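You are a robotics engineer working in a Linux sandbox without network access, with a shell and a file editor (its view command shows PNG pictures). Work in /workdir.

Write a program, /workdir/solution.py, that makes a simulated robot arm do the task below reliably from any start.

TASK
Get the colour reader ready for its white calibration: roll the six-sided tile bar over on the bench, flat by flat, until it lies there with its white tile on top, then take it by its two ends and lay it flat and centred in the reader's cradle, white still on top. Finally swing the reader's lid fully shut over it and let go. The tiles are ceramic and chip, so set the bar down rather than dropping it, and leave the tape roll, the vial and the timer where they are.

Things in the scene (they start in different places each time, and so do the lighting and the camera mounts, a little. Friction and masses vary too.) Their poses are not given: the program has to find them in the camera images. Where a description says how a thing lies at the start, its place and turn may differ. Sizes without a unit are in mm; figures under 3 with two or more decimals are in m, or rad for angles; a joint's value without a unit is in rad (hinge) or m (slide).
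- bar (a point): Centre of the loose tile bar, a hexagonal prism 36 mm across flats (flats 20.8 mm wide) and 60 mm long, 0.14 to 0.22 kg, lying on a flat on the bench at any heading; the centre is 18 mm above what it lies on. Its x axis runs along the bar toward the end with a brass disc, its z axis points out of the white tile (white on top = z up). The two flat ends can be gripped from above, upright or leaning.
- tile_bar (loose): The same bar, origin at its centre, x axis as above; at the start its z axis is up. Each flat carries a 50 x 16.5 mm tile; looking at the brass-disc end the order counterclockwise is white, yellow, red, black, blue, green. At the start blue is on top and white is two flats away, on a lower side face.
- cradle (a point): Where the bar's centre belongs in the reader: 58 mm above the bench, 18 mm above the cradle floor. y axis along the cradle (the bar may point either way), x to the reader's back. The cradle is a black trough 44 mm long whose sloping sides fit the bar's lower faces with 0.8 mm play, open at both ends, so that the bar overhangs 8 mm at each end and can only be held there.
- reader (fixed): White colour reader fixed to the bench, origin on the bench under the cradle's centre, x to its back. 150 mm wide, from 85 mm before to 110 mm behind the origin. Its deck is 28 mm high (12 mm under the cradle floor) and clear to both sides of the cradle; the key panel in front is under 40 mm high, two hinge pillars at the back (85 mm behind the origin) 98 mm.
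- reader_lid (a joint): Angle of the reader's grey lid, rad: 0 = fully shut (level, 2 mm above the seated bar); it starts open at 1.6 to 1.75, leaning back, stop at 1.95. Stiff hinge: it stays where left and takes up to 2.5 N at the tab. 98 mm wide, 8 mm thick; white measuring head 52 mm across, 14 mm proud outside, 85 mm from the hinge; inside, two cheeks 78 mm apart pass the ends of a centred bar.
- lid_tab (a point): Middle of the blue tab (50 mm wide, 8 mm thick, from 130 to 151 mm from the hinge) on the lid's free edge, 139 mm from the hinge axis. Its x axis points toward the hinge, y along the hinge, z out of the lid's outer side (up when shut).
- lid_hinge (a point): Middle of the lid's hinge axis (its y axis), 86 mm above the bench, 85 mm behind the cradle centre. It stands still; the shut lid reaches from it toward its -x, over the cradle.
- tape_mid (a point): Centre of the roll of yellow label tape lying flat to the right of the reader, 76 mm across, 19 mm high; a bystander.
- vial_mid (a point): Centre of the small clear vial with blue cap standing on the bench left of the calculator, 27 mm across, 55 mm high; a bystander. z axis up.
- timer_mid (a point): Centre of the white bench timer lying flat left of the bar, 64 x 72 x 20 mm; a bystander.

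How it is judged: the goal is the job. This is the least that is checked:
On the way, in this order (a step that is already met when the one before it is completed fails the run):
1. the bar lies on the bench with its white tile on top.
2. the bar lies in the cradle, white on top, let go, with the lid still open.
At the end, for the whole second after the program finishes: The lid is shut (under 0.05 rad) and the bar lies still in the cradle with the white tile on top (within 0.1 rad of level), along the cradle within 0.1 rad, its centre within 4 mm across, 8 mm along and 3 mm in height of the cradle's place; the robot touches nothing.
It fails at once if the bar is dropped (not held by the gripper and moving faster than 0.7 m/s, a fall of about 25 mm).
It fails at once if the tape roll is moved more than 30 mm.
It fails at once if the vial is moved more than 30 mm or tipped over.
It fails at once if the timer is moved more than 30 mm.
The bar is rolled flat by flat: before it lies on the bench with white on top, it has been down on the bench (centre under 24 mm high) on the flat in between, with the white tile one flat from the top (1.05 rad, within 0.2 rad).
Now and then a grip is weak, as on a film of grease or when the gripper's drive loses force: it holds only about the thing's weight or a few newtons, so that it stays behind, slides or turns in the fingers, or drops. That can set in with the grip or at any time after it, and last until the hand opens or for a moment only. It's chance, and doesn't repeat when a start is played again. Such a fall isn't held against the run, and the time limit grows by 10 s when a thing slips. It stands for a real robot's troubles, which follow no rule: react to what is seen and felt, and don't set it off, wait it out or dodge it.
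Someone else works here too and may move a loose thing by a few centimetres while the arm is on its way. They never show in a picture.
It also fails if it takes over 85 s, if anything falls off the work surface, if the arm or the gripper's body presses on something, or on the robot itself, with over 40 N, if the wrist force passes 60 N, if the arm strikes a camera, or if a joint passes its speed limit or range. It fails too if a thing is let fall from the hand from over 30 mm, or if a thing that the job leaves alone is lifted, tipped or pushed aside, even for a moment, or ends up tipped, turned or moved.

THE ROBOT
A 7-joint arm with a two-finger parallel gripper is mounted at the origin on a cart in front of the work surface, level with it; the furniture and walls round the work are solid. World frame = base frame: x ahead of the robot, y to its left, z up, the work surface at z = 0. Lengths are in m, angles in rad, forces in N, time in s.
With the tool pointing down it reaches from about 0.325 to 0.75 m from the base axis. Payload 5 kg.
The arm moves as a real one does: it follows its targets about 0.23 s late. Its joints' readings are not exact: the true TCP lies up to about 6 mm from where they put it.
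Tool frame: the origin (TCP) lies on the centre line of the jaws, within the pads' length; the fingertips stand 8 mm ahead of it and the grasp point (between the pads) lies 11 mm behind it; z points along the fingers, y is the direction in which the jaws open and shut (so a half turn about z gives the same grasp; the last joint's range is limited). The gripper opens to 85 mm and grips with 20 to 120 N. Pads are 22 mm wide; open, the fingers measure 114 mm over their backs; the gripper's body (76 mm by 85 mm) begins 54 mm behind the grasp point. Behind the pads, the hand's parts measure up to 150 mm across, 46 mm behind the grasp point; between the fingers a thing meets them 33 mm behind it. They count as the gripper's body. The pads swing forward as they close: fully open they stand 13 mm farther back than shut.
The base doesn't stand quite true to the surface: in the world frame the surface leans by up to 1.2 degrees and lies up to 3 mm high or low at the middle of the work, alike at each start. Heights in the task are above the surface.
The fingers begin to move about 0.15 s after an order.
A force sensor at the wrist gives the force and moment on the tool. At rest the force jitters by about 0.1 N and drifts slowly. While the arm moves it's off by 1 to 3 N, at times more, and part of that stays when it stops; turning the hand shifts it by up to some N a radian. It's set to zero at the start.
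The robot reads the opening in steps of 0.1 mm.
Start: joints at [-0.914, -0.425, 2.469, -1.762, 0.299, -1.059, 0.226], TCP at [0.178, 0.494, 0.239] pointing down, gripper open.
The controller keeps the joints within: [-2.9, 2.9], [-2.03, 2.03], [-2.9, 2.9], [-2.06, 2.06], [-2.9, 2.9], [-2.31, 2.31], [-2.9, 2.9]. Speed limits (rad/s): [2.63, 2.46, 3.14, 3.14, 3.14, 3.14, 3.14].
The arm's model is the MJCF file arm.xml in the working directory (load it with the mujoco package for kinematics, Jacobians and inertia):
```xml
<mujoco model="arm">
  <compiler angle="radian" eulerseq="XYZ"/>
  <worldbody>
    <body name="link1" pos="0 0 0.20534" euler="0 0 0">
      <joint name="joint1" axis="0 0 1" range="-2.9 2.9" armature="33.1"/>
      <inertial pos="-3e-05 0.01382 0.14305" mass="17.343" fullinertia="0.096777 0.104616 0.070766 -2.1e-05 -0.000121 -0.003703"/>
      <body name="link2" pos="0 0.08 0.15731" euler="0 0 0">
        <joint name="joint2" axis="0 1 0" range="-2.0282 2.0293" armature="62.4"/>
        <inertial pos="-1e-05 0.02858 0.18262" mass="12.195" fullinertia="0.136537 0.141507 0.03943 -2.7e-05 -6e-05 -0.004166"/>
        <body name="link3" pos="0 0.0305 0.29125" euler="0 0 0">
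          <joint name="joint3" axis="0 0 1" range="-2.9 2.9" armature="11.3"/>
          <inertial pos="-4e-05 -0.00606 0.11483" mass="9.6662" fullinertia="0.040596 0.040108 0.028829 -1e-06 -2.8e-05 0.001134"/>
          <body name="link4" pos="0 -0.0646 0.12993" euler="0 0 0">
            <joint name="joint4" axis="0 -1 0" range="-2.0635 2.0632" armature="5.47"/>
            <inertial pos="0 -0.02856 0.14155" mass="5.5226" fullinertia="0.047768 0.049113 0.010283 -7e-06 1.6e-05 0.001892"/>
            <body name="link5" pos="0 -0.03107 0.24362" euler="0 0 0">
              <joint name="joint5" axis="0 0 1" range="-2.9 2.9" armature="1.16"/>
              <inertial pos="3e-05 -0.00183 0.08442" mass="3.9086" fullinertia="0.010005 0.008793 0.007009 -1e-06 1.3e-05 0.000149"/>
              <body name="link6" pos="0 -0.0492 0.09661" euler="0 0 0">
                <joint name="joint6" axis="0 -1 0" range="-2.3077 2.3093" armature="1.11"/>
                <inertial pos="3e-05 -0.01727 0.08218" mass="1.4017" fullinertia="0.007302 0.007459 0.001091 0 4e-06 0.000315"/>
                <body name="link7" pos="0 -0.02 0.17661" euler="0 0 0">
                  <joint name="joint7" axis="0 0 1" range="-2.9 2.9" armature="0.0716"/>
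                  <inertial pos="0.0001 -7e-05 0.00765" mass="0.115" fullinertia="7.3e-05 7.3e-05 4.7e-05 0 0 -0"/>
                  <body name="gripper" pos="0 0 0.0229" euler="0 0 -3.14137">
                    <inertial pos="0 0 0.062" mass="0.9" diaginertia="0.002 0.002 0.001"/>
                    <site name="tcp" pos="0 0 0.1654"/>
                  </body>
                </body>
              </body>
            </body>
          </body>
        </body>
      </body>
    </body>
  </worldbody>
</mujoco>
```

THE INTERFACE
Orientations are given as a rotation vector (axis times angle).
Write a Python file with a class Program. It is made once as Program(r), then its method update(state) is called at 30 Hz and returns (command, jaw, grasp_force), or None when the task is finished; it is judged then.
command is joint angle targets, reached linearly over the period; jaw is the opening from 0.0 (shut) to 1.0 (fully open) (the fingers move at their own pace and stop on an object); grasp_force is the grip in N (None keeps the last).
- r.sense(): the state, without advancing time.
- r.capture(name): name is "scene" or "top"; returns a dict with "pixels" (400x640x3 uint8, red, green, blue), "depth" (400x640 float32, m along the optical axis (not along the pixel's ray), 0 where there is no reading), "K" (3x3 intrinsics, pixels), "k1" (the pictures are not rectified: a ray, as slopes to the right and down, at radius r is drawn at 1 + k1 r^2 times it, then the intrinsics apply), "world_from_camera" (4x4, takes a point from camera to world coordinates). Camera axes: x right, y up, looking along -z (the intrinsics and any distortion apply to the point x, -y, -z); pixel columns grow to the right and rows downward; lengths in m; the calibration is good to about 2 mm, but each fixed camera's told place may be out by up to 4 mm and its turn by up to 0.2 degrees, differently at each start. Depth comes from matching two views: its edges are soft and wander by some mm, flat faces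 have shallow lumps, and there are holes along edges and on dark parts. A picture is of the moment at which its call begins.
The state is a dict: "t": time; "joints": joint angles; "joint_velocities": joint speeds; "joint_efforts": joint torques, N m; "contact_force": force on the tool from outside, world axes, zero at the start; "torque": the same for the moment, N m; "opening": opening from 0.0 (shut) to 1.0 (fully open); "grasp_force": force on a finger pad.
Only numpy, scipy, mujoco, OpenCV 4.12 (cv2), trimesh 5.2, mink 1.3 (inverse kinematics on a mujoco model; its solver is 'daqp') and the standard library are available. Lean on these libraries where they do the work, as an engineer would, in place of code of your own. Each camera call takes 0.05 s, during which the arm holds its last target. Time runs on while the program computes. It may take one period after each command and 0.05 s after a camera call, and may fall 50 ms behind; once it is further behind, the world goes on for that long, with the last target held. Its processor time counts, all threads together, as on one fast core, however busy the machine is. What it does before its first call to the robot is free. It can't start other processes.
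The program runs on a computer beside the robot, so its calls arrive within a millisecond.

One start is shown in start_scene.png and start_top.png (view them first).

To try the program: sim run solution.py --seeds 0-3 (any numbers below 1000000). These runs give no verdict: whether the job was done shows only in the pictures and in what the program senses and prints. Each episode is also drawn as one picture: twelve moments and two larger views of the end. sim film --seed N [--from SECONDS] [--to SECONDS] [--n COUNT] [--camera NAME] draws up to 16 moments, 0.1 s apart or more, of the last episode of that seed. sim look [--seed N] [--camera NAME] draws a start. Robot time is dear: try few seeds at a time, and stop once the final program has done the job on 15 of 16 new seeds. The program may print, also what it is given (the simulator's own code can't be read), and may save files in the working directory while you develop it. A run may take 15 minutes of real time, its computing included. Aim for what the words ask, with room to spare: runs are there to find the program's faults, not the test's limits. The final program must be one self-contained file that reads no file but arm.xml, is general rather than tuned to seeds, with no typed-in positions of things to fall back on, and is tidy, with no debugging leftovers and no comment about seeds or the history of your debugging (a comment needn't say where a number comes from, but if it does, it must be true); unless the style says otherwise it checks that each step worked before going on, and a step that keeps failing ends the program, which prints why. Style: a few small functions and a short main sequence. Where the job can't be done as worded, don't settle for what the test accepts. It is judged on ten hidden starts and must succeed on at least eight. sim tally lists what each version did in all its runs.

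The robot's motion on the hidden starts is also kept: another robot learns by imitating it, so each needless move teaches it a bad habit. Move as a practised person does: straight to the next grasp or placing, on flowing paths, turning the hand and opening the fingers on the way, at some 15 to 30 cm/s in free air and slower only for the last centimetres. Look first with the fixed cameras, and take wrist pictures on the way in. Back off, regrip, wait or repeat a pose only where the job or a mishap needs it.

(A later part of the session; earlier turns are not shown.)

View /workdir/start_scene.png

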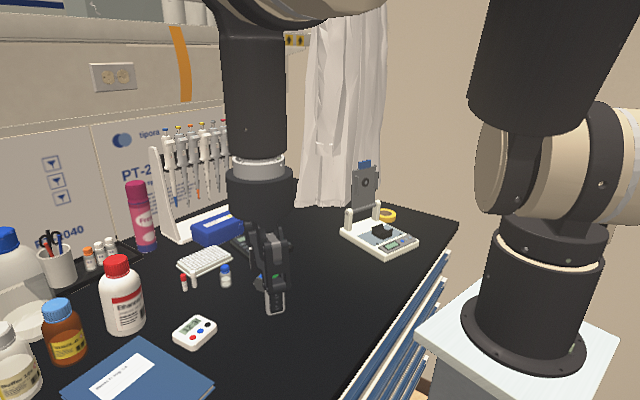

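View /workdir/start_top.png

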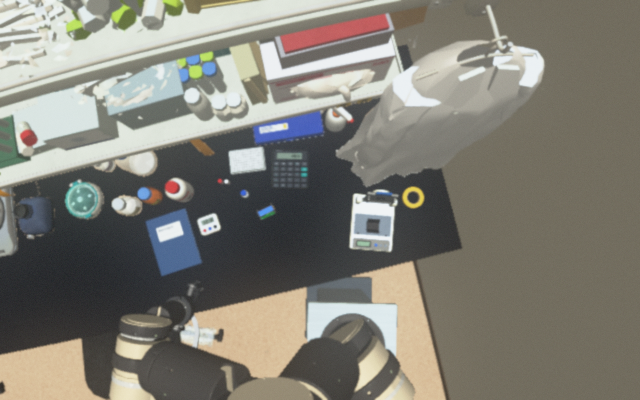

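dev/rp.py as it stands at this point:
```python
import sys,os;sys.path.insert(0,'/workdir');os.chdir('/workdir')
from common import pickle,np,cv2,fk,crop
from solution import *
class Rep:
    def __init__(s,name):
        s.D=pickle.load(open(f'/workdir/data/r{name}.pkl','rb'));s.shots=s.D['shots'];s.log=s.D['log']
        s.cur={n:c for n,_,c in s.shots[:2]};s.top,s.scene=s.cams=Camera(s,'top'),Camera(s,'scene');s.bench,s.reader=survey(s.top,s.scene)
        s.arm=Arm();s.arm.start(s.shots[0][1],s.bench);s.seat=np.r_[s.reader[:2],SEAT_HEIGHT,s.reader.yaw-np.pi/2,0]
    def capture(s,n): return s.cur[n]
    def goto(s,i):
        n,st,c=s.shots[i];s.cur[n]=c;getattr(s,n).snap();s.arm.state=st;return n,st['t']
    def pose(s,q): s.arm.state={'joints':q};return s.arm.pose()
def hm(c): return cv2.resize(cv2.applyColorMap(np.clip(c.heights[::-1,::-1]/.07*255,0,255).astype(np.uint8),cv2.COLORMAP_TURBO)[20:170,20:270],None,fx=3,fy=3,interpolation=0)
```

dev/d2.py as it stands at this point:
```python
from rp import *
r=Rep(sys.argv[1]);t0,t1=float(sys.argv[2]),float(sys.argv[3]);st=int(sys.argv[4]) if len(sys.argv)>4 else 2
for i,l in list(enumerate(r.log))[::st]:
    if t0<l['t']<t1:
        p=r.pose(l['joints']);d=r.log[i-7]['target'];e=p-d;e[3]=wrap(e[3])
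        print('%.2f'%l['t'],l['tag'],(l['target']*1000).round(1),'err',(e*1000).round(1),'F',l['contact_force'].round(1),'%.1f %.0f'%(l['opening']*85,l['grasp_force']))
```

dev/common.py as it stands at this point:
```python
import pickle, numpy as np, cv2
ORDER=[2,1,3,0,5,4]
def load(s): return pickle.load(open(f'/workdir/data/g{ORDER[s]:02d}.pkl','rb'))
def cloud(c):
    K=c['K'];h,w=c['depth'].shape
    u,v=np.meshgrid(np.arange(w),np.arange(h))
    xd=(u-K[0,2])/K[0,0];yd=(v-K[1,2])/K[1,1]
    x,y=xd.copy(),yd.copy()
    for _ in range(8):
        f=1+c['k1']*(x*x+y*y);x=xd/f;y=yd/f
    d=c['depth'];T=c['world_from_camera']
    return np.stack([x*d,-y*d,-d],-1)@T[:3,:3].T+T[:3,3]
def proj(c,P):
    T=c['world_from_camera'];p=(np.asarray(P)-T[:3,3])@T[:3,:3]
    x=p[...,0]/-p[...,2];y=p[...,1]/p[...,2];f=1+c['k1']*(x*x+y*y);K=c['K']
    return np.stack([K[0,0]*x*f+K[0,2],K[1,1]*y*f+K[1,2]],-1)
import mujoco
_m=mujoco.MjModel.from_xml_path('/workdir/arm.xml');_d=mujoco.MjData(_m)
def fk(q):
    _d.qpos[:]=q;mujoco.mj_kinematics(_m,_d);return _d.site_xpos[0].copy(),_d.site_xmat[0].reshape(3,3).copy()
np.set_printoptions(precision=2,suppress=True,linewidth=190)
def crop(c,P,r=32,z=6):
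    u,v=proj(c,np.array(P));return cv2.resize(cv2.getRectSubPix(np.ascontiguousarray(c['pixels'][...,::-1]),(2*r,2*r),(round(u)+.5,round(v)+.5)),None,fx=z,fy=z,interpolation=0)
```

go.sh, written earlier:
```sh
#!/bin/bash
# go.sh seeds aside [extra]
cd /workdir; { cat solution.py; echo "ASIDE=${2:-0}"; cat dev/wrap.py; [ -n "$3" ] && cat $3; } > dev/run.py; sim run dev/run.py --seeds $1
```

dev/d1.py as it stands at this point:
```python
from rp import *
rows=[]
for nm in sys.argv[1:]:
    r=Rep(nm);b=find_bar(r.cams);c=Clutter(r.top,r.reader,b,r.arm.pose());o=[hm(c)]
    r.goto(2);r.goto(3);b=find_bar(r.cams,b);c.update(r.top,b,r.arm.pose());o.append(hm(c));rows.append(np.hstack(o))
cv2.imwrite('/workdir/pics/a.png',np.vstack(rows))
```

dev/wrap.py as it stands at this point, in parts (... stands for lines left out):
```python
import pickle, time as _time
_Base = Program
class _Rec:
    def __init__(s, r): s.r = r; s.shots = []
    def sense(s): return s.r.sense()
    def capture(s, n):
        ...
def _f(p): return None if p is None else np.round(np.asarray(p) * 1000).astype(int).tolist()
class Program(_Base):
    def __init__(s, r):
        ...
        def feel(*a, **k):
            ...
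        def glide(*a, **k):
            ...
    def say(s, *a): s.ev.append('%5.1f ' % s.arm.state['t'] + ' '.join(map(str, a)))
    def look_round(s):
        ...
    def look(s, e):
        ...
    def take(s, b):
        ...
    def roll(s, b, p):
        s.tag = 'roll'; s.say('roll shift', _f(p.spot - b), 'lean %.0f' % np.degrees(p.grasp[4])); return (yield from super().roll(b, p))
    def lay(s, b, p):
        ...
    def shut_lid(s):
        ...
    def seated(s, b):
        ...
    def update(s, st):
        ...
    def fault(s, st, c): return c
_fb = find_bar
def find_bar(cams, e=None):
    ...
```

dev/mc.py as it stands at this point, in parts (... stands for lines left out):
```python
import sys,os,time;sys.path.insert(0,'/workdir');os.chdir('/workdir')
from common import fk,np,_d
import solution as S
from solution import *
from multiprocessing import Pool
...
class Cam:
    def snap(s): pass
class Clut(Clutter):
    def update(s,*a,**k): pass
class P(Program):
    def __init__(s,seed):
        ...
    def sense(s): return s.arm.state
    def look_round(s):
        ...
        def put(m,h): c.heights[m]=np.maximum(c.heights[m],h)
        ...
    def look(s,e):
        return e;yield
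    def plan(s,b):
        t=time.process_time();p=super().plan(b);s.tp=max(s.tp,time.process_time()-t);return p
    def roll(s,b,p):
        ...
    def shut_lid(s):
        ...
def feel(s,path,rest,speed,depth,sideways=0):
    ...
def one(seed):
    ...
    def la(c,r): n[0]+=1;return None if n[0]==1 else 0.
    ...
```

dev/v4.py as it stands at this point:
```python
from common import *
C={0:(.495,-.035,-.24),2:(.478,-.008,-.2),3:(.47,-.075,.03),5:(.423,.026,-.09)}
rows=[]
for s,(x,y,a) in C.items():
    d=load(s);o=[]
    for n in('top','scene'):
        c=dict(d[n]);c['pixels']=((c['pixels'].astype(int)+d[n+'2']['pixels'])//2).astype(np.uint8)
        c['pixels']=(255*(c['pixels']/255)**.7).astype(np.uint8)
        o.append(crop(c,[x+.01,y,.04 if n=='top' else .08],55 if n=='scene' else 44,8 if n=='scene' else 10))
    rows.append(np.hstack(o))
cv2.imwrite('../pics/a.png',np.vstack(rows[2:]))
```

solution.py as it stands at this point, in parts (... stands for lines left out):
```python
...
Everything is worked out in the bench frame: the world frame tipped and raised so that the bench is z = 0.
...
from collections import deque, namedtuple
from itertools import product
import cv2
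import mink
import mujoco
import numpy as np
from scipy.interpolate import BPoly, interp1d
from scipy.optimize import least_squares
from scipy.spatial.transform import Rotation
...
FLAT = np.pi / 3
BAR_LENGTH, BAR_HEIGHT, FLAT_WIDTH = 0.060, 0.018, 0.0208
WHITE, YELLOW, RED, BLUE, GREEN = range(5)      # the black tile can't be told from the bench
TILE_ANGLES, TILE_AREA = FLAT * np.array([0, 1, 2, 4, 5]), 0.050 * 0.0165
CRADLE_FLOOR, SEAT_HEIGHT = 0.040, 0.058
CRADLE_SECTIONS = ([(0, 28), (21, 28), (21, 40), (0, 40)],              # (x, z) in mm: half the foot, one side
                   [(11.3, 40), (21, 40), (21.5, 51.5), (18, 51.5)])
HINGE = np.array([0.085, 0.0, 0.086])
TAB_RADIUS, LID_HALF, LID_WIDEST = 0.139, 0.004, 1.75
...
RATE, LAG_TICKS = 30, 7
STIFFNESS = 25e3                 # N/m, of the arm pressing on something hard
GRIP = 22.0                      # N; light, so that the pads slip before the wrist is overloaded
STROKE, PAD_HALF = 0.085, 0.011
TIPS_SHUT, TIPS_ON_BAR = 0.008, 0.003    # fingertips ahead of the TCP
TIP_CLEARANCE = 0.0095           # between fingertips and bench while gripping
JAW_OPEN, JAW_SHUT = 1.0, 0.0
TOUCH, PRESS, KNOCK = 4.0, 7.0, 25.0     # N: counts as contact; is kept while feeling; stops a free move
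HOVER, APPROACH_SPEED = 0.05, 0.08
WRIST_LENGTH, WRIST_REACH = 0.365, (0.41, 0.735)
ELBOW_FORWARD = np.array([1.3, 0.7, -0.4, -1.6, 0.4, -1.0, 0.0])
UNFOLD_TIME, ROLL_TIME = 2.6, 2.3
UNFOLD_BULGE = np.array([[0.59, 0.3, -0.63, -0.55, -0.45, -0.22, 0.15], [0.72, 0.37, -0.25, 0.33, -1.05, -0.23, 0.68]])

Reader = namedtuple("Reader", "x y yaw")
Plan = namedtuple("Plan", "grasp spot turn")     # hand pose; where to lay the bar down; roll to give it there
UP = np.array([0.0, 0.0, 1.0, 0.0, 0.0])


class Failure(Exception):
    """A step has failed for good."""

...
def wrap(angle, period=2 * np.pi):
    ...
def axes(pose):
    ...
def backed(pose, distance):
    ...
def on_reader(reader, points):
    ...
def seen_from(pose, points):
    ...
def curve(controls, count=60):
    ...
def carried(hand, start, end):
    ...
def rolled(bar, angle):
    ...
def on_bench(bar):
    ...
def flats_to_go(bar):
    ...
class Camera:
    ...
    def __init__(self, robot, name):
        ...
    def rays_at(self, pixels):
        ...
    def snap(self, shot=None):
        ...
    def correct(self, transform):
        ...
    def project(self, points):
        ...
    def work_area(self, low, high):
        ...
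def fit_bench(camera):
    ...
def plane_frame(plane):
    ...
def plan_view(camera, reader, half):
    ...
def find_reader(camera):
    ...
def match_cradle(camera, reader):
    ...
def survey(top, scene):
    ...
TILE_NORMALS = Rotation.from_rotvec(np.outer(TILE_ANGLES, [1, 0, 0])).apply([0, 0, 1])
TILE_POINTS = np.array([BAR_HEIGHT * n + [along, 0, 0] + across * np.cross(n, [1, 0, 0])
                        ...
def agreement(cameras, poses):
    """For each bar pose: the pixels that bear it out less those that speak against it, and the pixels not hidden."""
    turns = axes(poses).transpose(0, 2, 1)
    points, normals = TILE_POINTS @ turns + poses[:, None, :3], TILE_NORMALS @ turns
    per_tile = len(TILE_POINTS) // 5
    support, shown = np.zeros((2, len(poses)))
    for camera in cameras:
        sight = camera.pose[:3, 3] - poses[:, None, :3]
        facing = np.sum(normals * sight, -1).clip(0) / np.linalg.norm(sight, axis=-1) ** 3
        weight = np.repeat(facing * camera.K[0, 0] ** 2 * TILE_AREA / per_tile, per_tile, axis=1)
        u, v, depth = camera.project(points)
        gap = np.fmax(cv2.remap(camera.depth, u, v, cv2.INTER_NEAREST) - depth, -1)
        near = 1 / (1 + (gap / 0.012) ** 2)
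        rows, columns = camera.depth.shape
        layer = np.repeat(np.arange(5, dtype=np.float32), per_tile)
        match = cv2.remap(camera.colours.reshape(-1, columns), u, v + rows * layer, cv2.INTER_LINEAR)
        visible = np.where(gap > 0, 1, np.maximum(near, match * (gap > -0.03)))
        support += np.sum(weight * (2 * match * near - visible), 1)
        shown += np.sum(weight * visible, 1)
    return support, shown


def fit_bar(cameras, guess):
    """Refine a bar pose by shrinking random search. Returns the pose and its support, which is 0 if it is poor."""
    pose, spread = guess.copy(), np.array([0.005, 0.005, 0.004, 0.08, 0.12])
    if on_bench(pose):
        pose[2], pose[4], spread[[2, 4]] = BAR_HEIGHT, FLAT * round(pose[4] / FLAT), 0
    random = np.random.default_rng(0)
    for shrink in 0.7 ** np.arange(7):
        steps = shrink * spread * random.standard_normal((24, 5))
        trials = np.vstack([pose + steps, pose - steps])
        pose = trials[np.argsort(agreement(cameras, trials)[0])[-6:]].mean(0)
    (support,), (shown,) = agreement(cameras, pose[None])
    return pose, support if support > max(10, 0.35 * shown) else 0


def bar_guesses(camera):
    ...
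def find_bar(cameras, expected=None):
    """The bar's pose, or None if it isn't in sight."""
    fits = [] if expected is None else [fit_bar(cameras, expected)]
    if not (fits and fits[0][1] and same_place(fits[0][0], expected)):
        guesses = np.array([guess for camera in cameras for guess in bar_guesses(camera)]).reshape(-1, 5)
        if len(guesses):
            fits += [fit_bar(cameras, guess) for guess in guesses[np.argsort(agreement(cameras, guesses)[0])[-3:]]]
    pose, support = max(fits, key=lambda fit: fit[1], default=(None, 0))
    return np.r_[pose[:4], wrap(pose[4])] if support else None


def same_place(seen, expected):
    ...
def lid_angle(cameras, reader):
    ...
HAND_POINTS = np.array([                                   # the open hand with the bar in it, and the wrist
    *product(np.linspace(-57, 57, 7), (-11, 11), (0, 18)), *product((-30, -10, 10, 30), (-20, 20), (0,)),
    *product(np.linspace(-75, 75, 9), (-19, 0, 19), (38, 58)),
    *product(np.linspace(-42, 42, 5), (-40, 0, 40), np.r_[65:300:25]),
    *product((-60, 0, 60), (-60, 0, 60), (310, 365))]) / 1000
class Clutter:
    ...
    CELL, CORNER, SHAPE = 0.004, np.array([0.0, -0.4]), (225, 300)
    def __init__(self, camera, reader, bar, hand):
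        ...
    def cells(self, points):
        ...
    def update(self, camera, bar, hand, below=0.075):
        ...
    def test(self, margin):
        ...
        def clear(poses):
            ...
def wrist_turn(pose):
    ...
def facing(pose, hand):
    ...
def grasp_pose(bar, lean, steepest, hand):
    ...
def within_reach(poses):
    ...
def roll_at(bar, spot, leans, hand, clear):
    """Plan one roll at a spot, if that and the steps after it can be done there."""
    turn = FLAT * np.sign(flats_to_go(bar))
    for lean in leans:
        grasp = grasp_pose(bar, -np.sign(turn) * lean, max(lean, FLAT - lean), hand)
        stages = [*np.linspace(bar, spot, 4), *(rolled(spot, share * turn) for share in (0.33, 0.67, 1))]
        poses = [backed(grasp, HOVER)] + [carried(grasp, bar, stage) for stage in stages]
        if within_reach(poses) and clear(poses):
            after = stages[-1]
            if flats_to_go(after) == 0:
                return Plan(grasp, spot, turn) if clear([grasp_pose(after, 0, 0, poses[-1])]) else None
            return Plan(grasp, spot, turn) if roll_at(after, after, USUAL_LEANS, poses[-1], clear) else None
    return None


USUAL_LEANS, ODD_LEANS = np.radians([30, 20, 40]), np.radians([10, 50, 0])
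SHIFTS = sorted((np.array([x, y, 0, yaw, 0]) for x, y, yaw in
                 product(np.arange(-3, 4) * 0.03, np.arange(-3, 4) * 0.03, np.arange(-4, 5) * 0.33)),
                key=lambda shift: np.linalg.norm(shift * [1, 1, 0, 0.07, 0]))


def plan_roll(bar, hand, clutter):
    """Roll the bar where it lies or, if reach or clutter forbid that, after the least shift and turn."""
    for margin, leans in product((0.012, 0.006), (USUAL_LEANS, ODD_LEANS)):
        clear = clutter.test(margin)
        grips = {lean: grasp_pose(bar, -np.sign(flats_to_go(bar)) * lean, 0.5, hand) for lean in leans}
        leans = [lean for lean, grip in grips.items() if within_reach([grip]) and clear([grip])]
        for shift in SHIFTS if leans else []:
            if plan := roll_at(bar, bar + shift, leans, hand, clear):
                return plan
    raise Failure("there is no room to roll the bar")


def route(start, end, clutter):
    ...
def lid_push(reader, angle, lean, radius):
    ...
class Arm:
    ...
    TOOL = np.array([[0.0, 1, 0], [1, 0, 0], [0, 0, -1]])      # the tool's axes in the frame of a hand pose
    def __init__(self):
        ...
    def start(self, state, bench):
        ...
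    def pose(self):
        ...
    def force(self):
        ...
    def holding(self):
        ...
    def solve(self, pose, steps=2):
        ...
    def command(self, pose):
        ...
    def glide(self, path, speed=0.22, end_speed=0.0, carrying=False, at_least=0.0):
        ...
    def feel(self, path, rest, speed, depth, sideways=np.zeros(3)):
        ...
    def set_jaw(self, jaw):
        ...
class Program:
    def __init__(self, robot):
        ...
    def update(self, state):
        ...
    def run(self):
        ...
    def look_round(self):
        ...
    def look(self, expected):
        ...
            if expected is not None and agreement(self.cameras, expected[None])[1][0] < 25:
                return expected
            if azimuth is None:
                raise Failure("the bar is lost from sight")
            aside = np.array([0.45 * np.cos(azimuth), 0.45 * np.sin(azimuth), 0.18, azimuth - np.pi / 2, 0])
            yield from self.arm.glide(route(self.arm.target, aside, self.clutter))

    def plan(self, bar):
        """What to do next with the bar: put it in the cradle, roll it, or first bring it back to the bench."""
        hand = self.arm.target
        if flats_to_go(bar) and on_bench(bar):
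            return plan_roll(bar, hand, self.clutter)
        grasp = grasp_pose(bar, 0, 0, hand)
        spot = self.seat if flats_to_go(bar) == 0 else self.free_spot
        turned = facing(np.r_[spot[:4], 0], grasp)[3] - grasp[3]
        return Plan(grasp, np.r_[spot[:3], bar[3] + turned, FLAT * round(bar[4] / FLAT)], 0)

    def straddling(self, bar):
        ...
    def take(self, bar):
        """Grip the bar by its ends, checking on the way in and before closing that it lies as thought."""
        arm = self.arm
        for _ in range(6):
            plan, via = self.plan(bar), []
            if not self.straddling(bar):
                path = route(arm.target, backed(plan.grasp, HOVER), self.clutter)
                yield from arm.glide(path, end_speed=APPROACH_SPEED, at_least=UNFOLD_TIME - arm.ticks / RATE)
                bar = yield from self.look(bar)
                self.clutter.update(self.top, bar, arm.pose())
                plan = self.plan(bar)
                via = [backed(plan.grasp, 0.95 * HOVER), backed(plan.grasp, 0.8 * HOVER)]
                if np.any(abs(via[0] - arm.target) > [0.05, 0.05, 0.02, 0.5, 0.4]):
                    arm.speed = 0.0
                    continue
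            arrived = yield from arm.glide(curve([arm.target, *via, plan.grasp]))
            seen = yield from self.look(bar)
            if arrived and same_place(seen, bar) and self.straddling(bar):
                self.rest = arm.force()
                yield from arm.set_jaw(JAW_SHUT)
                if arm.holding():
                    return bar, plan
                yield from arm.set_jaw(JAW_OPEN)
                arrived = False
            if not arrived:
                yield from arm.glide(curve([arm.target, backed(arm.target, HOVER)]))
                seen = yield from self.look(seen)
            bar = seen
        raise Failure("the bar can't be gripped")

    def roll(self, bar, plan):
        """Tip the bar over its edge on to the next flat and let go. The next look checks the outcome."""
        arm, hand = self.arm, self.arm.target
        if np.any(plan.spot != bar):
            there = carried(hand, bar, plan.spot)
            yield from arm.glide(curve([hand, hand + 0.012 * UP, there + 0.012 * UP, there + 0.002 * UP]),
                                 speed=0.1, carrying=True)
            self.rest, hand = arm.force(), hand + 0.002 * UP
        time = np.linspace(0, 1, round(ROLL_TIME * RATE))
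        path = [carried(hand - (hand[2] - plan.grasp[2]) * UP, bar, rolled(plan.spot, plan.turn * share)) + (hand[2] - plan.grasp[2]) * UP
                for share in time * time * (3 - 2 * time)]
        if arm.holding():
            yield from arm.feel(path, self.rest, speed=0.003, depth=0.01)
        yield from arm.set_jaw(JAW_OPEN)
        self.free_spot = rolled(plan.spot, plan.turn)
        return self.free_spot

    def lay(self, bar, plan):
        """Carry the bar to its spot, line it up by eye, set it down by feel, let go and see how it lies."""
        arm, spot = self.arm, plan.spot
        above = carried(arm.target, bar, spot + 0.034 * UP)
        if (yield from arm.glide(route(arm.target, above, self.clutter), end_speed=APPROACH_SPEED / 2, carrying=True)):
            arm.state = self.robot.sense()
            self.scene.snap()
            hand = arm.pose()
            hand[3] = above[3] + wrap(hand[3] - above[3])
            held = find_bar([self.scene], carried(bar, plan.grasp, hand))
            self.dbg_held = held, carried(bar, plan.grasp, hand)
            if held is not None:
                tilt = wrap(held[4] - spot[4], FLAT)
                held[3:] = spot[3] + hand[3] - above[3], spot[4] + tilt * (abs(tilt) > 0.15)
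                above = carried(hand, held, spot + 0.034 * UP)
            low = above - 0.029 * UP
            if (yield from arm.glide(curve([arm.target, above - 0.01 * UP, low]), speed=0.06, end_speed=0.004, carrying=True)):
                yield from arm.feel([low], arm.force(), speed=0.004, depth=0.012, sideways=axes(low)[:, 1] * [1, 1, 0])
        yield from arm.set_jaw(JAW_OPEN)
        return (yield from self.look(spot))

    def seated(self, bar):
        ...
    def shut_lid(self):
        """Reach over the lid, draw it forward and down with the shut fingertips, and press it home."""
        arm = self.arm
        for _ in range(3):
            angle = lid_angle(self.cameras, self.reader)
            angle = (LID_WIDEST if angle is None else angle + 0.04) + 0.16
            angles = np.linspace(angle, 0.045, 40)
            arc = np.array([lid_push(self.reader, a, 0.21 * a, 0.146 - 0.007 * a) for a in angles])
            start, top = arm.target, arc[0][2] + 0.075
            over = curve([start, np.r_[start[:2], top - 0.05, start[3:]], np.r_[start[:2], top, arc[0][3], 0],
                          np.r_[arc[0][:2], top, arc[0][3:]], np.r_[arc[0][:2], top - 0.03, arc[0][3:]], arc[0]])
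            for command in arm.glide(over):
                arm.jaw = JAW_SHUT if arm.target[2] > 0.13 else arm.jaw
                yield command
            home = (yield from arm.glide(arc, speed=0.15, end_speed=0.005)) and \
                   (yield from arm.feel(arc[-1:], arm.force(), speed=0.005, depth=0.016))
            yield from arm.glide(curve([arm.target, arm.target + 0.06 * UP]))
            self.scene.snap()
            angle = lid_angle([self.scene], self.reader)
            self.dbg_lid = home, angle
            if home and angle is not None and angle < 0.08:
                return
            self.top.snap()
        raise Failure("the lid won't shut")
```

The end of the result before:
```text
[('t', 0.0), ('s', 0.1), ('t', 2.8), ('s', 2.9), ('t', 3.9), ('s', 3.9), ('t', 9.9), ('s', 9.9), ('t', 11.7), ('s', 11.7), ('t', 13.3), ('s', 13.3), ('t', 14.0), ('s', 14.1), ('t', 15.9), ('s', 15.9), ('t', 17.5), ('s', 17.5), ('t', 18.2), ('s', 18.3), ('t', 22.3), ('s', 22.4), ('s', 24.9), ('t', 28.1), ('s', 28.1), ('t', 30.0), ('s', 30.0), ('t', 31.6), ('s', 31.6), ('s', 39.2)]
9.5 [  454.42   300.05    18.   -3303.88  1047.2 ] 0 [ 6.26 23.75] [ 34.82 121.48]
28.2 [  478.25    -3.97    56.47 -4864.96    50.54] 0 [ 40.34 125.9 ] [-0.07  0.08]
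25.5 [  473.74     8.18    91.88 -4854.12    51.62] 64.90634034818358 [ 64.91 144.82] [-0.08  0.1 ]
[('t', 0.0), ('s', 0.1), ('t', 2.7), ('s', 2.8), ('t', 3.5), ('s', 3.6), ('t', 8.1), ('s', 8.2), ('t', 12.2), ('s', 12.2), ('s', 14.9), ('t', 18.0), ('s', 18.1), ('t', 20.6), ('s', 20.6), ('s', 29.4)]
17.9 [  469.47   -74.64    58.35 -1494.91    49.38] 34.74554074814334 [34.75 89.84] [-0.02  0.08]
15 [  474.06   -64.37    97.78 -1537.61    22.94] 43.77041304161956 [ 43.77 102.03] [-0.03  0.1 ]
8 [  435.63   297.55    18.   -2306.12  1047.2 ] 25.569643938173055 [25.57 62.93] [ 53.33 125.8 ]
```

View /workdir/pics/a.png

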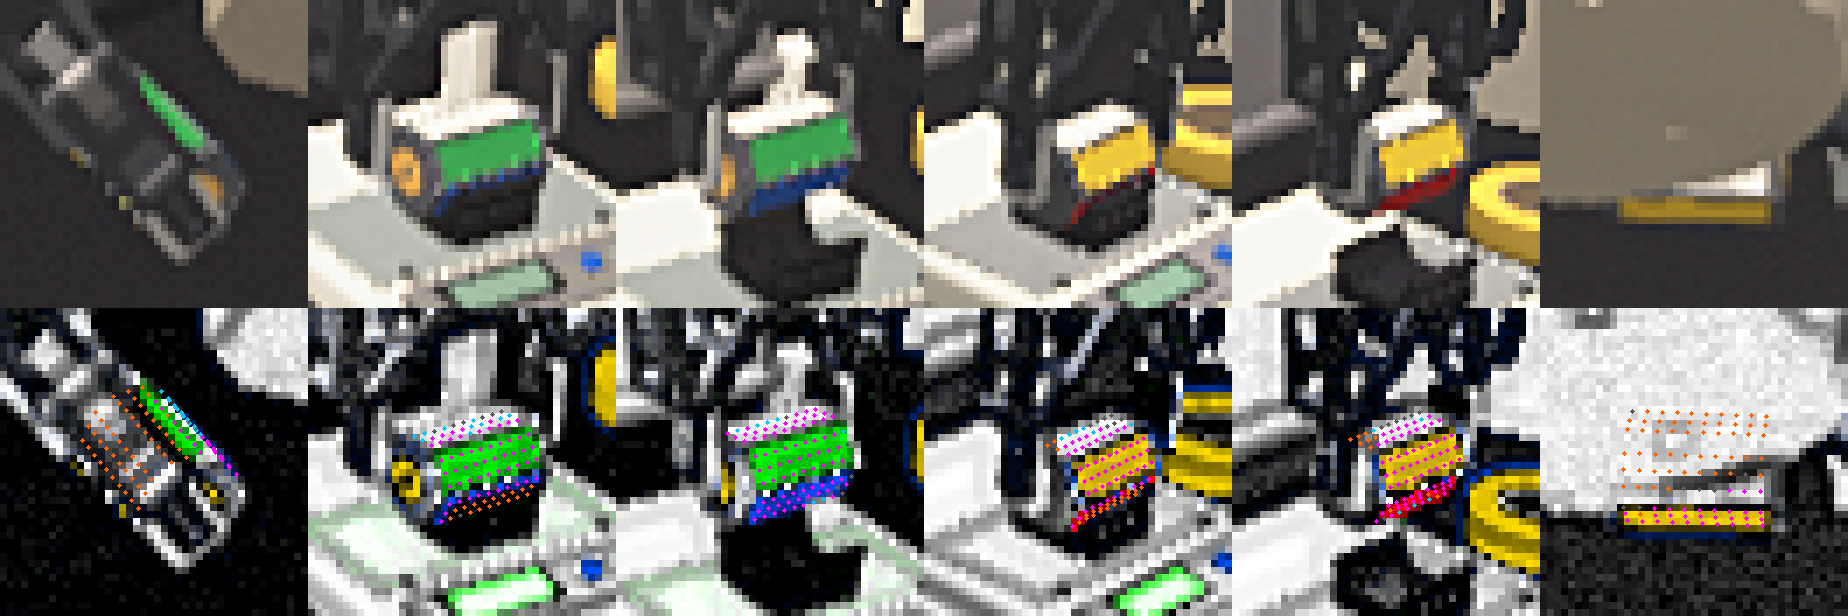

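```bash
cd /workdir; cat > dev/touch.py <<'E'
_P2 = Program
class Program(_P2):
    def run(s):
        bar = s.look_round(); a = s.arm; a.jaw = 0.
        s.say('planes', [(_f(np.linalg.inv(s.rec.shots[i][2]['world_from_camera'] @ np.linalg.inv(c.pose)) @ [.45,.2,0,1])[2]) for i, c in enumerate(s.cameras)])
        for k, (x, y, lean) in enumerate(((.42, .17, 0), (.42, .17, .5), (.42, .17, -.5))):
            p = np.array([x, y, .009 + .008 * np.cos(lean) + .011 * abs(np.sin(lean)), .2 - np.pi / 2 + np.pi / 2, lean])
            yield from a.glide(curve([a.target, a.target + .03 * UP, p + .04 * UP, p + .003 * UP]), at_least=2.8 if k == 0 else 1.5)
            for _ in range(12): yield a.command(a.target)
            yield from a.feel([p + .003 * UP], a.force(), .005, .022)
            s.say('lean', lean, 'bench felt at %.1f' % ((a.pose()[2] - p[2] + .009) * 1000))
E
dev/go.sh 2-5 0 dev/touch.py | grep -v drawn
```

```text
seed 2: ran (16.39 s, 0.06 s of it while the program computed)
  peaks (forces smoothed over 0.04 s; joint_speed as a share of its limit): {'wrist_N': 30.17, 'joint_speed': 0.56}; upsets: ['tile_bar was moved 19 mm at 1.9 s']
  printed:
    log 14778
      0.1 reader [479, -7, -196] bar [471, 327, 18, -2874, 2094] z0 -4
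      0.1 planes [1, 7]
      5.8   feel True 2.5s maxF 32 touch 0.05 shift [  0.    0.  -10.2]
      5.8 lean 0 bench felt at 1.5
     10.6   feel True 2.8s maxF 16 touch 0.05 shift [  0.    0.  -12.7]
     10.6 lean 0.5 bench felt at -0.6
     15.1   feel True 2.6s maxF 17 touch 0.06 shift [  0.    0.  -11.7]
     15.1 lean -0.5 bench felt at 0.5
seed 3: ran (18.12 s, 0.05 s of it while the program computed)
  peaks (forces smoothed over 0.04 s; joint_speed as a share of its limit): {'wrist_N': 36.72, 'joint_speed': 0.56}; upsets: ['tile_bar was moved 25 mm at 1.5 s']
  printed:
    log 70127
      0.1 reader [469, -75, 33] bar [433, 290, 18, -2243, 2094] z0 -1
      0.1 planes [1, 1]
      6.4   feel True 3.0s maxF 41 touch 0.04 shift [  0.    0.  -12.8]
      6.4 lean 0 bench felt at -1.4
     11.7   feel True 3.4s maxF 18 touch 0.05 shift [  0.    0.  -15.6]
     11.7 lean 0.5 bench felt at -3.5
     16.8   feel True 3.2s maxF 17 touch 0.05 shift [  0.    0.  -14.5]
     16.8 lean -0.5 bench felt at -2.4
seed 4: ran (17.2 s)
  peaks (forces smoothed over 0.04 s; joint_speed as a share of its limit): {'wrist_N': 36.17, 'joint_speed': 0.56}
  printed:
    log 87638
      0.1 reader [452, -22, -206] bar [470, 312, 18, -1990, 2094] z0 -2
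      0.1 planes [5, 0]
      6.0   feel True 2.7s maxF 40 touch 0.05 shift [  0.    0.  -11.3]
      6.0 lean 0 bench felt at 0.0
     11.1   feel True 3.1s maxF 17 touch 0.05 shift [  0.    0.  -14.1]
     11.1 lean 0.5 bench felt at -2.1
     15.9   feel True 2.9s maxF 18 touch 0.06 shift [  0.    0.  -13.1]
     15.9 lean -0.5 bench felt at -1.0
seed 5: ran (16.97 s, 0.11 s of it while the program computed)
  peaks (forces smoothed over 0.04 s; joint_speed as a share of its limit): {'wrist_N': 33.23, 'joint_speed': 0.56}
  printed:
    log 11758
      0.1 reader [423, 26, -106] bar [402, 303, 18, -2611, 2094] z0 -3
      0.1 planes [6, 0]
      6.0   feel True 2.6s maxF 38 touch 0.05 shift [  0.    0.  -10.9]
      6.0 lean 0 bench felt at 0.6
     11.0   feel True 3.0s maxF 17 touch 0.05 shift [  0.    0.  -13.6]
     11.0 lean 0.5 bench felt at -1.5
     15.7   feel True 2.8s maxF 15 touch 0.05 shift [  0.    0.  -12.5]
     15.7 lean -0.5 bench felt at -0.4
4 run
```

```bash
cd /workdir; git init -q 2>/dev/null; python - <<'E'
s=open('solution.py').read()
# keep earlier good logs apart from the touch runs
E
cat > dev/d4.py <<'E'
from rp import *
rows=[]
for nm in sys.argv[1:]:
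    r=Rep(nm);L=r.log;tags=[l['tag'] for l in L];st=[i for i in range(1,len(L)) if tags[i]=='roll.feel' and tags[i-1]!='roll.feel'];o=[]
    for i0 in st[:2]:
        i1=i0
        while tags[i1]=='roll.feel': i1+=1
        P=np.array([r.pose(l['joints']) for l in L[i0-3:i1+8]]);T=np.array([l['target'] for l in L[i0-10:i1+1]]);F=np.array([l['contact_force'][2] for l in L[i0-3:i1+8]])
        l0=L[i0]['target'];sg=np.sign(L[i1]['target'][4]-l0[4]);steep=max(abs(l0[4]),FLAT-abs(l0[4]));d=TIPS_ON_BAR-(BAR_HEIGHT-TIP_CLEARANCE-PAD_HALF*np.sin(steep))/np.cos(steep)
        nom=lambda l:FLAT_WIDTH*np.cos((l-l0[4])*sg-FLAT/2)+d*np.cos(l)
        img=np.full((260,600,3),255,np.uint8)
        for k in range(-4,11,2): cv2.line(img,(0,180-k*16),(600,180-k*16),(220,220,220) if k else (120,120,120))
        for y,col in(((P[:,2]-nom(P[:,4]))*1000,(0,0,255)),((T[:,2]-nom(T[:,4]))*1000,(255,0,0)),(F/5,(0,150,0))): cv2.polylines(img,[np.c_[np.arange(len(y))*6,180-y*16].astype(np.int32)],False,col,1,cv2.LINE_AA)
        cv2.putText(img,nm+' lean %.0f'%np.degrees(l0[4]),(5,250),0,.5,(0,0,0));o.append(img)
    if o: rows.append(np.hstack((o*2)[:2]))
while len(rows)%1: pass
cv2.imwrite('/workdir/pics/a.png',np.vstack(rows))
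E
rm -rf .git; python - <<'E'
s=open('/workdir/solution.py').read()
s=s.replace('''    """For each bar pose: the pixels that bear it out less those that speak against it, and the pixels not hidden."""''','''    """For each bar pose: a score of its fit, the pixels of its tiles that aren't hidden, and those of them that match."""''')
s=s.replace("support, shown = np.zeros((2, len(poses)))","score, shown, matched = np.zeros((3, len(poses)))")
s=s.replace('''        support += np.sum(weight * (2 * match * near - visible), 1)
        shown += np.sum(weight * visible, 1)
    return support, shown''','''        score += np.sum(weight * (2.3 * match * near - visible), 1)
        shown += np.sum(weight * (gap > -0.008), 1)
        matched += np.sum(weight * (gap > -0.008) * (gap < 0.025) * (match > 0.35), 1)
    return score, shown, matched''')
s=s.replace('''    (support,), (shown,) = agreement(cameras, pose[None])
    return pose, support if support > max(10, 0.35 * shown) else 0''','''    (score,), (shown,), (matched,) = agreement(cameras, pose[None])
    return pose, score if matched > max(15, 0.65 * shown) else 0''')
s=s.replace("its support, which is 0","its score, which is 0").replace("pose, support = max(fits","pose, score = max(fits").replace("if support else None","if score > 0 else None")
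# hysteresis
s=s.replace('''def plan_roll(bar, hand, clutter):
    """Roll the bar where it lies or, if reach or clutter forbid that, after the least shift and turn."""
''','''def plan_roll(bar, hand, clutter, earlier=None):
    """Roll the bar where it lies or, if reach or clutter forbid that, after the least shift and turn."""
    if earlier and (plan := roll_at(bar, bar + earlier.shift, [abs(earlier.grasp[4])], hand, clutter.test(0.008))):
        return plan
''')
s=s.replace('Plan = namedtuple("Plan", "grasp spot turn")     # hand pose; where to lay the bar down; roll to give it there','Plan = namedtuple("Plan", "grasp shift turn")    # hand pose; change in the bar\'s pose by carrying; roll after that')
s=s.replace("return Plan(grasp, spot, turn) if","return Plan(grasp, spot - bar, turn) if")
s=s.replace("FLAT * round(bar[4] / FLAT)], 0)","FLAT * round(bar[4] / FLAT)] - bar, 0)")
s=s.replace("def plan(self, bar):","def plan(self, bar, earlier=None):").replace("return plan_roll(bar, hand, self.clutter)","return plan_roll(bar, hand, self.clutter, earlier if earlier and earlier.turn else None)")
s=s.replace("        arm = self.arm\n        for _ in range(6):\n            plan, via = self.plan(bar), []","        arm, plan = self.arm, None\n        for _ in range(6):\n            plan, via = self.plan(bar, plan), []").replace("                plan = self.plan(bar)\n","                plan = self.plan(bar, plan)\n")
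s=s.replace("arm, hand = self.arm, self.arm.target\n        if np.any(plan.spot != bar):","arm, hand, spot = self.arm, self.arm.target, bar + plan.shift\n        if plan.shift.any():").replace("arm, spot = self.arm, plan.spot","arm, spot = self.arm, bar + plan.shift").replace("plan.spot","spot")
open('/workdir/solution.py','w').write(s)
w=open('/workdir/dev/wrap.py').read().replace("p.spot - b","p.shift");open('/workdir/dev/wrap.py','w').write(w)
w=open('/workdir/dev/mc.py').read().replace("p.spot-b","p.shift").replace("def plan(s,b):","def plan(s,b,e=None):").replace("super().plan(b)","super().plan(b,e)");open('/workdir/dev/mc.py','w').write(w)
E
dev/go.sh 0-1 1 | grep -v drawn; 
```

```text
seed 0: ran (31.57 s, 0.23 s of it while the program computed)
  peaks (forces smoothed over 0.04 s; joint_speed as a share of its limit): {'wrist_N': 44.09, 'joint_speed': 0.6}
  printed:
    held [495, -24, 96, 1332, -2] seen-exp ([7, 4, -2, 3, -116], array([ 89., 140., 134.]))
    log 49774
      0.1 reader [497, -35, -238] bar [476, 390, 18, 1731, 2094] z0 -1
      2.9   look [476, 390, 18, 1728, 2094] diff [0, 0, 0, -3, 0] [131. 171. 167.]
      3.7   look [476, 390, 18, 1718, 2094] diff [0, 0, 0, -10, 0] [115. 152. 151.]
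      4.2 roll shift [0, 0, 0, -330, 0] lean -10
      7.5   feel True 2.4s maxF 50 touch 0.88 shift [0.  0.  3.4]
      9.3   look [456, 399, 18, 1405, 1047] diff [0, 6, 0, 7, 0] [231. 232. 232.]
      9.8 roll shift [0, 0, 0, 0, 0] lean -20
     12.2   feel True 2.4s maxF 50 touch 0.96 shift [0.  0.  4.5]
     13.6   look [436, 404, 18, 1413, 0] diff [1, 7, 0, 15, 0] [290. 298. 298.]
     14.0 lay
     18.9   feel True 1.3s maxF 21 touch 0.10 shift [-0.1  0.  -4. ]
     19.1   look [496, -33, 59, 1356, -101] diff [0, 2, 1, 23, -101] [ 77. 121. 118.]
     19.1   laid (along, across, z) [-2, -1, 1]
     21.6 TRUTH top (array([-2.6, -0.6, -1.2]), [0, 57])
     21.6 TRUTH scene (array([-1.5, -0.1,  0.3]), [31, -60])
     23.6 lid None
     29.5   feel True 1.9s maxF 20 touch 0.07 shift [ 0.   0.  -7.8]
     30.2 DONE lid 0.025028478556786873
seed 1: ran (1.48 s, 0.08 s of it while the program computed)
  peaks (forces smoothed over 0.04 s; joint_speed as a share of its limit): {'wrist_N': 0.03, 'joint_speed': 0.0}
  printed:
    Stopped: there is no room to roll the bar
    log 72602
      0.1 reader [520, 22, 221] bar [451, 35, 18, -1304, 1047] z0 -6
2 run
```

```bash
cd /workdir/dev; python d4.py 49774; python d2.py 49774 9.7 12.4 3
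```

View /workdir/pics/a.png

```text
9.73 take [  455.8   393.5    19.1 -1743.4  -349.1] err [ 1.5  1.3  3.5 -0.2  4.9] F [ 4.9 -6.5 -2.1] 61.2 0
9.83 roll.feel [  455.7   393.5    20.3 -1743.4  -346.4] err [1.5 1.4 3.6 0.5 4.7] F [ 7.5 -6.2 33.9] 59.2 24
9.93 roll.feel [  455.5   393.6    20.6 -1743.4  -332.9] err [1.6 1.4 3.6 0.7 4.5] F [ 6.9 -5.4 38.3] 59.2 25
10.03 roll.feel [  455.    393.6    21.  -1743.4  -309. ] err [1.5 1.3 3.1 0.6 5.8] F [ 9.5 -1.9 26.8] 59.2 24
10.13 roll.feel [  454.4   393.8    22.9 -1743.4  -275.7] err [1.7 1.3 2.  0.1 5. ] F [ 9.6  1.1 47.1] 59.2 26
10.23 roll.feel [  453.5   393.9    22.8 -1743.4  -234.2] err [ 2.   0.9  1.5 -0.8  2.9] F [ 9.3  0.4 30.8] 59.2 24
10.33 roll.feel [  452.6   394.1    24.  -1743.4  -185.4] err [ 1.6  0.5  0.2 -1.  -0.4] F [ 7.9 -1.6 20.6] 59.2 23
10.43 roll.feel [  451.4   394.3    23.9 -1743.4  -130.6] err [ 1.4  0.5  0.6 -0.8 -3.3] F [ 6.4 -2.7 13.1] 59.2 22
10.53 roll.feel [  450.2   394.5    24.2 -1743.4   -70.7] err [ 1.   0.7  0.6 -1.2 -6.7] F [ 6.6 -8.   5.6] 59.2 22
10.63 roll.feel [  448.8   394.7    24.8 -1743.4    -6.9] err [ 0.9  0.7  0.2 -2.  -9.2] F [ 5.3 -8.9  4. ] 59.2 23
10.73 roll.feel [  447.4   395.     24.2 -1743.4    59.9] err [  0.9   0.9   1.1  -2.5 -11.2] F [ 4.9 -7.6  1.8] 59.2 23
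10.83 roll.feel [  445.9   395.2    24.1 -1743.4   128.4] err [  1.    1.3   0.4  -3.  -12.5] F [ 5.1 -6.9 -1.7] 59.1 24
10.93 roll.feel [  444.4   395.5    23.8 -1743.4   197.6] err [  1.    1.5   1.1  -3.5 -13.7] F [ 5.1 -7.4  0.3] 59.1 24
11.03 roll.feel [  443.    395.7    24.2 -1743.4   266.5] err [  1.1   1.6   1.6  -3.9 -14.8] F [ 3.5 -7.6  8.3] 59.1 25
11.13 roll.feel [  441.5   396.     23.6 -1743.4   333.9] err [  1.1   1.7   2.1  -4.4 -15.5] F [ 3.9 -7.3  4.9] 59.1 24
11.23 roll.feel [  440.1   396.2    23.  -1743.4   398.9] err [  0.8   1.9   2.   -4.7 -16.6] F [ 5.  -5.8  0.2] 59.1 24
11.33 roll.feel [  438.9   396.5    22.3 -1743.4   460.2] err [  0.6   2.2   2.2  -4.7 -17.6] F [ 4.5 -6.7  0.4] 59.1 24
11.43 roll.feel [  437.7   396.7    22.7 -1743.4   516.8] err [  0.5   2.3   2.4  -4.2 -17.7] F [ 1.4 -7.3 14.6] 59.1 26
11.53 roll.feel [  436.7   396.8    22.3 -1743.4   567.7] err [  0.5   2.4   2.7  -3.2 -17.2] F [-0.4 -6.2 21.4] 59.1 26
11.63 roll.feel [  435.8   397.     22.8 -1743.4   611.8] err [  0.3   2.5   2.   -2.  -16.7] F [-0.8 -5.9 25.7] 59.1 26
11.73 roll.feel [  435.1   397.1    22.4 -1743.4   648. ] err [  0.1   2.6   2.   -0.4 -15.8] F [ 0.6 -5.1 26.9] 59.1 27
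11.83 roll.feel [  434.6   397.2    22.6 -1743.4   675.1] err [ -0.1   2.7   1.4   1.2 -14.5] F [ 1.8 -3.4 23.5] 59.1 26
11.93 roll.feel [  434.3   397.3    22.8 -1743.4   692.2] err [ -0.3   2.7   1.    2.7 -12.8] F [ 3.2 -2.7 24.9] 59.1 26
12.03 roll.feel [  434.2   397.3    22.3 -1743.4   698.1] err [ -0.4   2.6   1.3   4.  -10.8] F [ 4.4 -2.6 20.7] 59.1 26
12.13 roll.feel [  434.2   397.3    23.3 -1743.4   698.1] err [-0.6  2.4  0.3  4.9 -8.6] F [ 4.8 -2.1 20.7] 59.1 25
12.23 roll [  434.2   397.3    23.4 -1743.4   698.1] err [-0.7  2.2  0.5  5.4 -5.7] F [ 5.3 -2.5 18.1] 59.1 25
12.33 roll [  434.2   397.3    23.4 -1743.4   698.1] err [-0.7  1.4  0.3  3.4 -1.8] F [ 4.2 -5.9  3.2] 59.1 24
```

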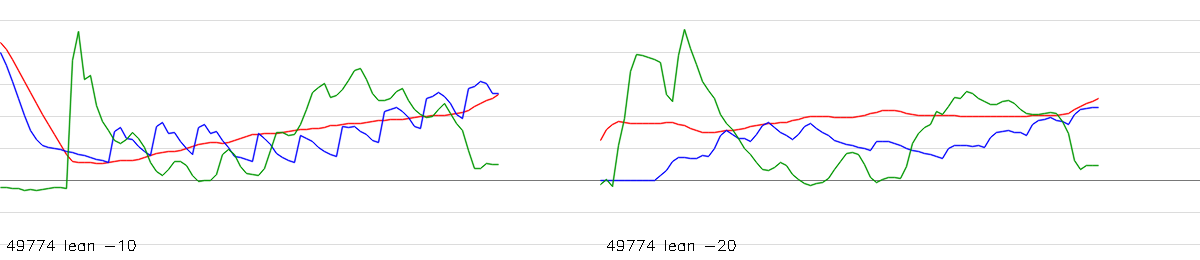

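```bash
cd /workdir/dev; cat > id3.py <<'E'
from common import *
import common,mujoco,sys
from scipy.signal import savgol_filter
np.set_printoptions(precision=4)
D=pickle.load(open('../data/r49774.pkl','rb'));L=D['log']
t=np.array([l['t'] for l in L]);Q=np.array([l['q'] for l in L]);J=np.array([l['joints'] for l in L]);V=np.array([l['joint_velocities'] for l in L]);TA=np.array([l['joint_efforts'] for l in L])
ti=np.r_[t[1:]-1/30,t[-1]];knots=np.c_[ti,ti+1/30-1e-6].ravel();vals=np.stack([np.vstack([Q[0],Q[:-1]]),Q],1).reshape(-1,7)
C=lambda tt:np.array([np.interp(tt,knots,vals[:,j]) for j in range(7)]).T
A=np.gradient(savgol_filter(V,5,2,axis=0),t,axis=0)
m,d=common._m,common._d;G=[];I=[]
for q,v,a in zip(J,V,A):
    d.qpos[:]=q;d.qvel[:]=v;mujoco.mj_forward(m,d);G.append(d.qfrc_bias.copy());r=np.zeros(7);mujoco.mj_mulM(m,d,r,a);I.append(r)
G=np.array(G);I=np.array(I);print(np.abs(G).max(0))
W,H=1900,300;img=np.full((5*H,W,3),255,np.uint8);T0,T1=0,19
def plot(j,y,col,sc): cv2.polylines(img,[np.c_[(t-T0)/(T1-T0)*W,j*H+H/2-y*sc].astype(np.int32)],False,col,1,cv2.LINE_AA)
from scipy import signal
tt=np.arange(0,t[-1],.002);CC=C(tt)
for k,j in enumerate((0,1,2,3,5)):
    dd,tau=[(.135,.09),(.14,.08),(.107,.117),(.108,.12),0,(.09,.135)][j]
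    bb,aa=signal.bilinear([1],[tau,1],500);y=np.interp(t,tt,signal.lfilter(bb,aa,np.interp(tt-dd,tt,CC[:,j])-CC[0,j]))+CC[0,j]
    plot(k,0*t,(200,200,200),1);plot(k,(J[:,j]-y)*1000,(0,0,255),14);plot(k,V[:,j],(255,0,0),120);plot(k,TA[:,j]-G[:,j],(0,150,0),[2,2,5,5,0,15][j]);plot(k,I[:,j],(150,150,0),[2,2,5,5,0,15][j])
for k in range(20): cv2.putText(img,str(k),(int((k-T0)/(T1-T0)*W),12),0,.4,(0,0,0))
cv2.imwrite('../pics/a.png',img)
E
python id3.py
```

View /workdir/pics/a.png

```text
[  4.8754 126.1418  32.8472  26.731    1.6749   1.4537   0.0016]
```

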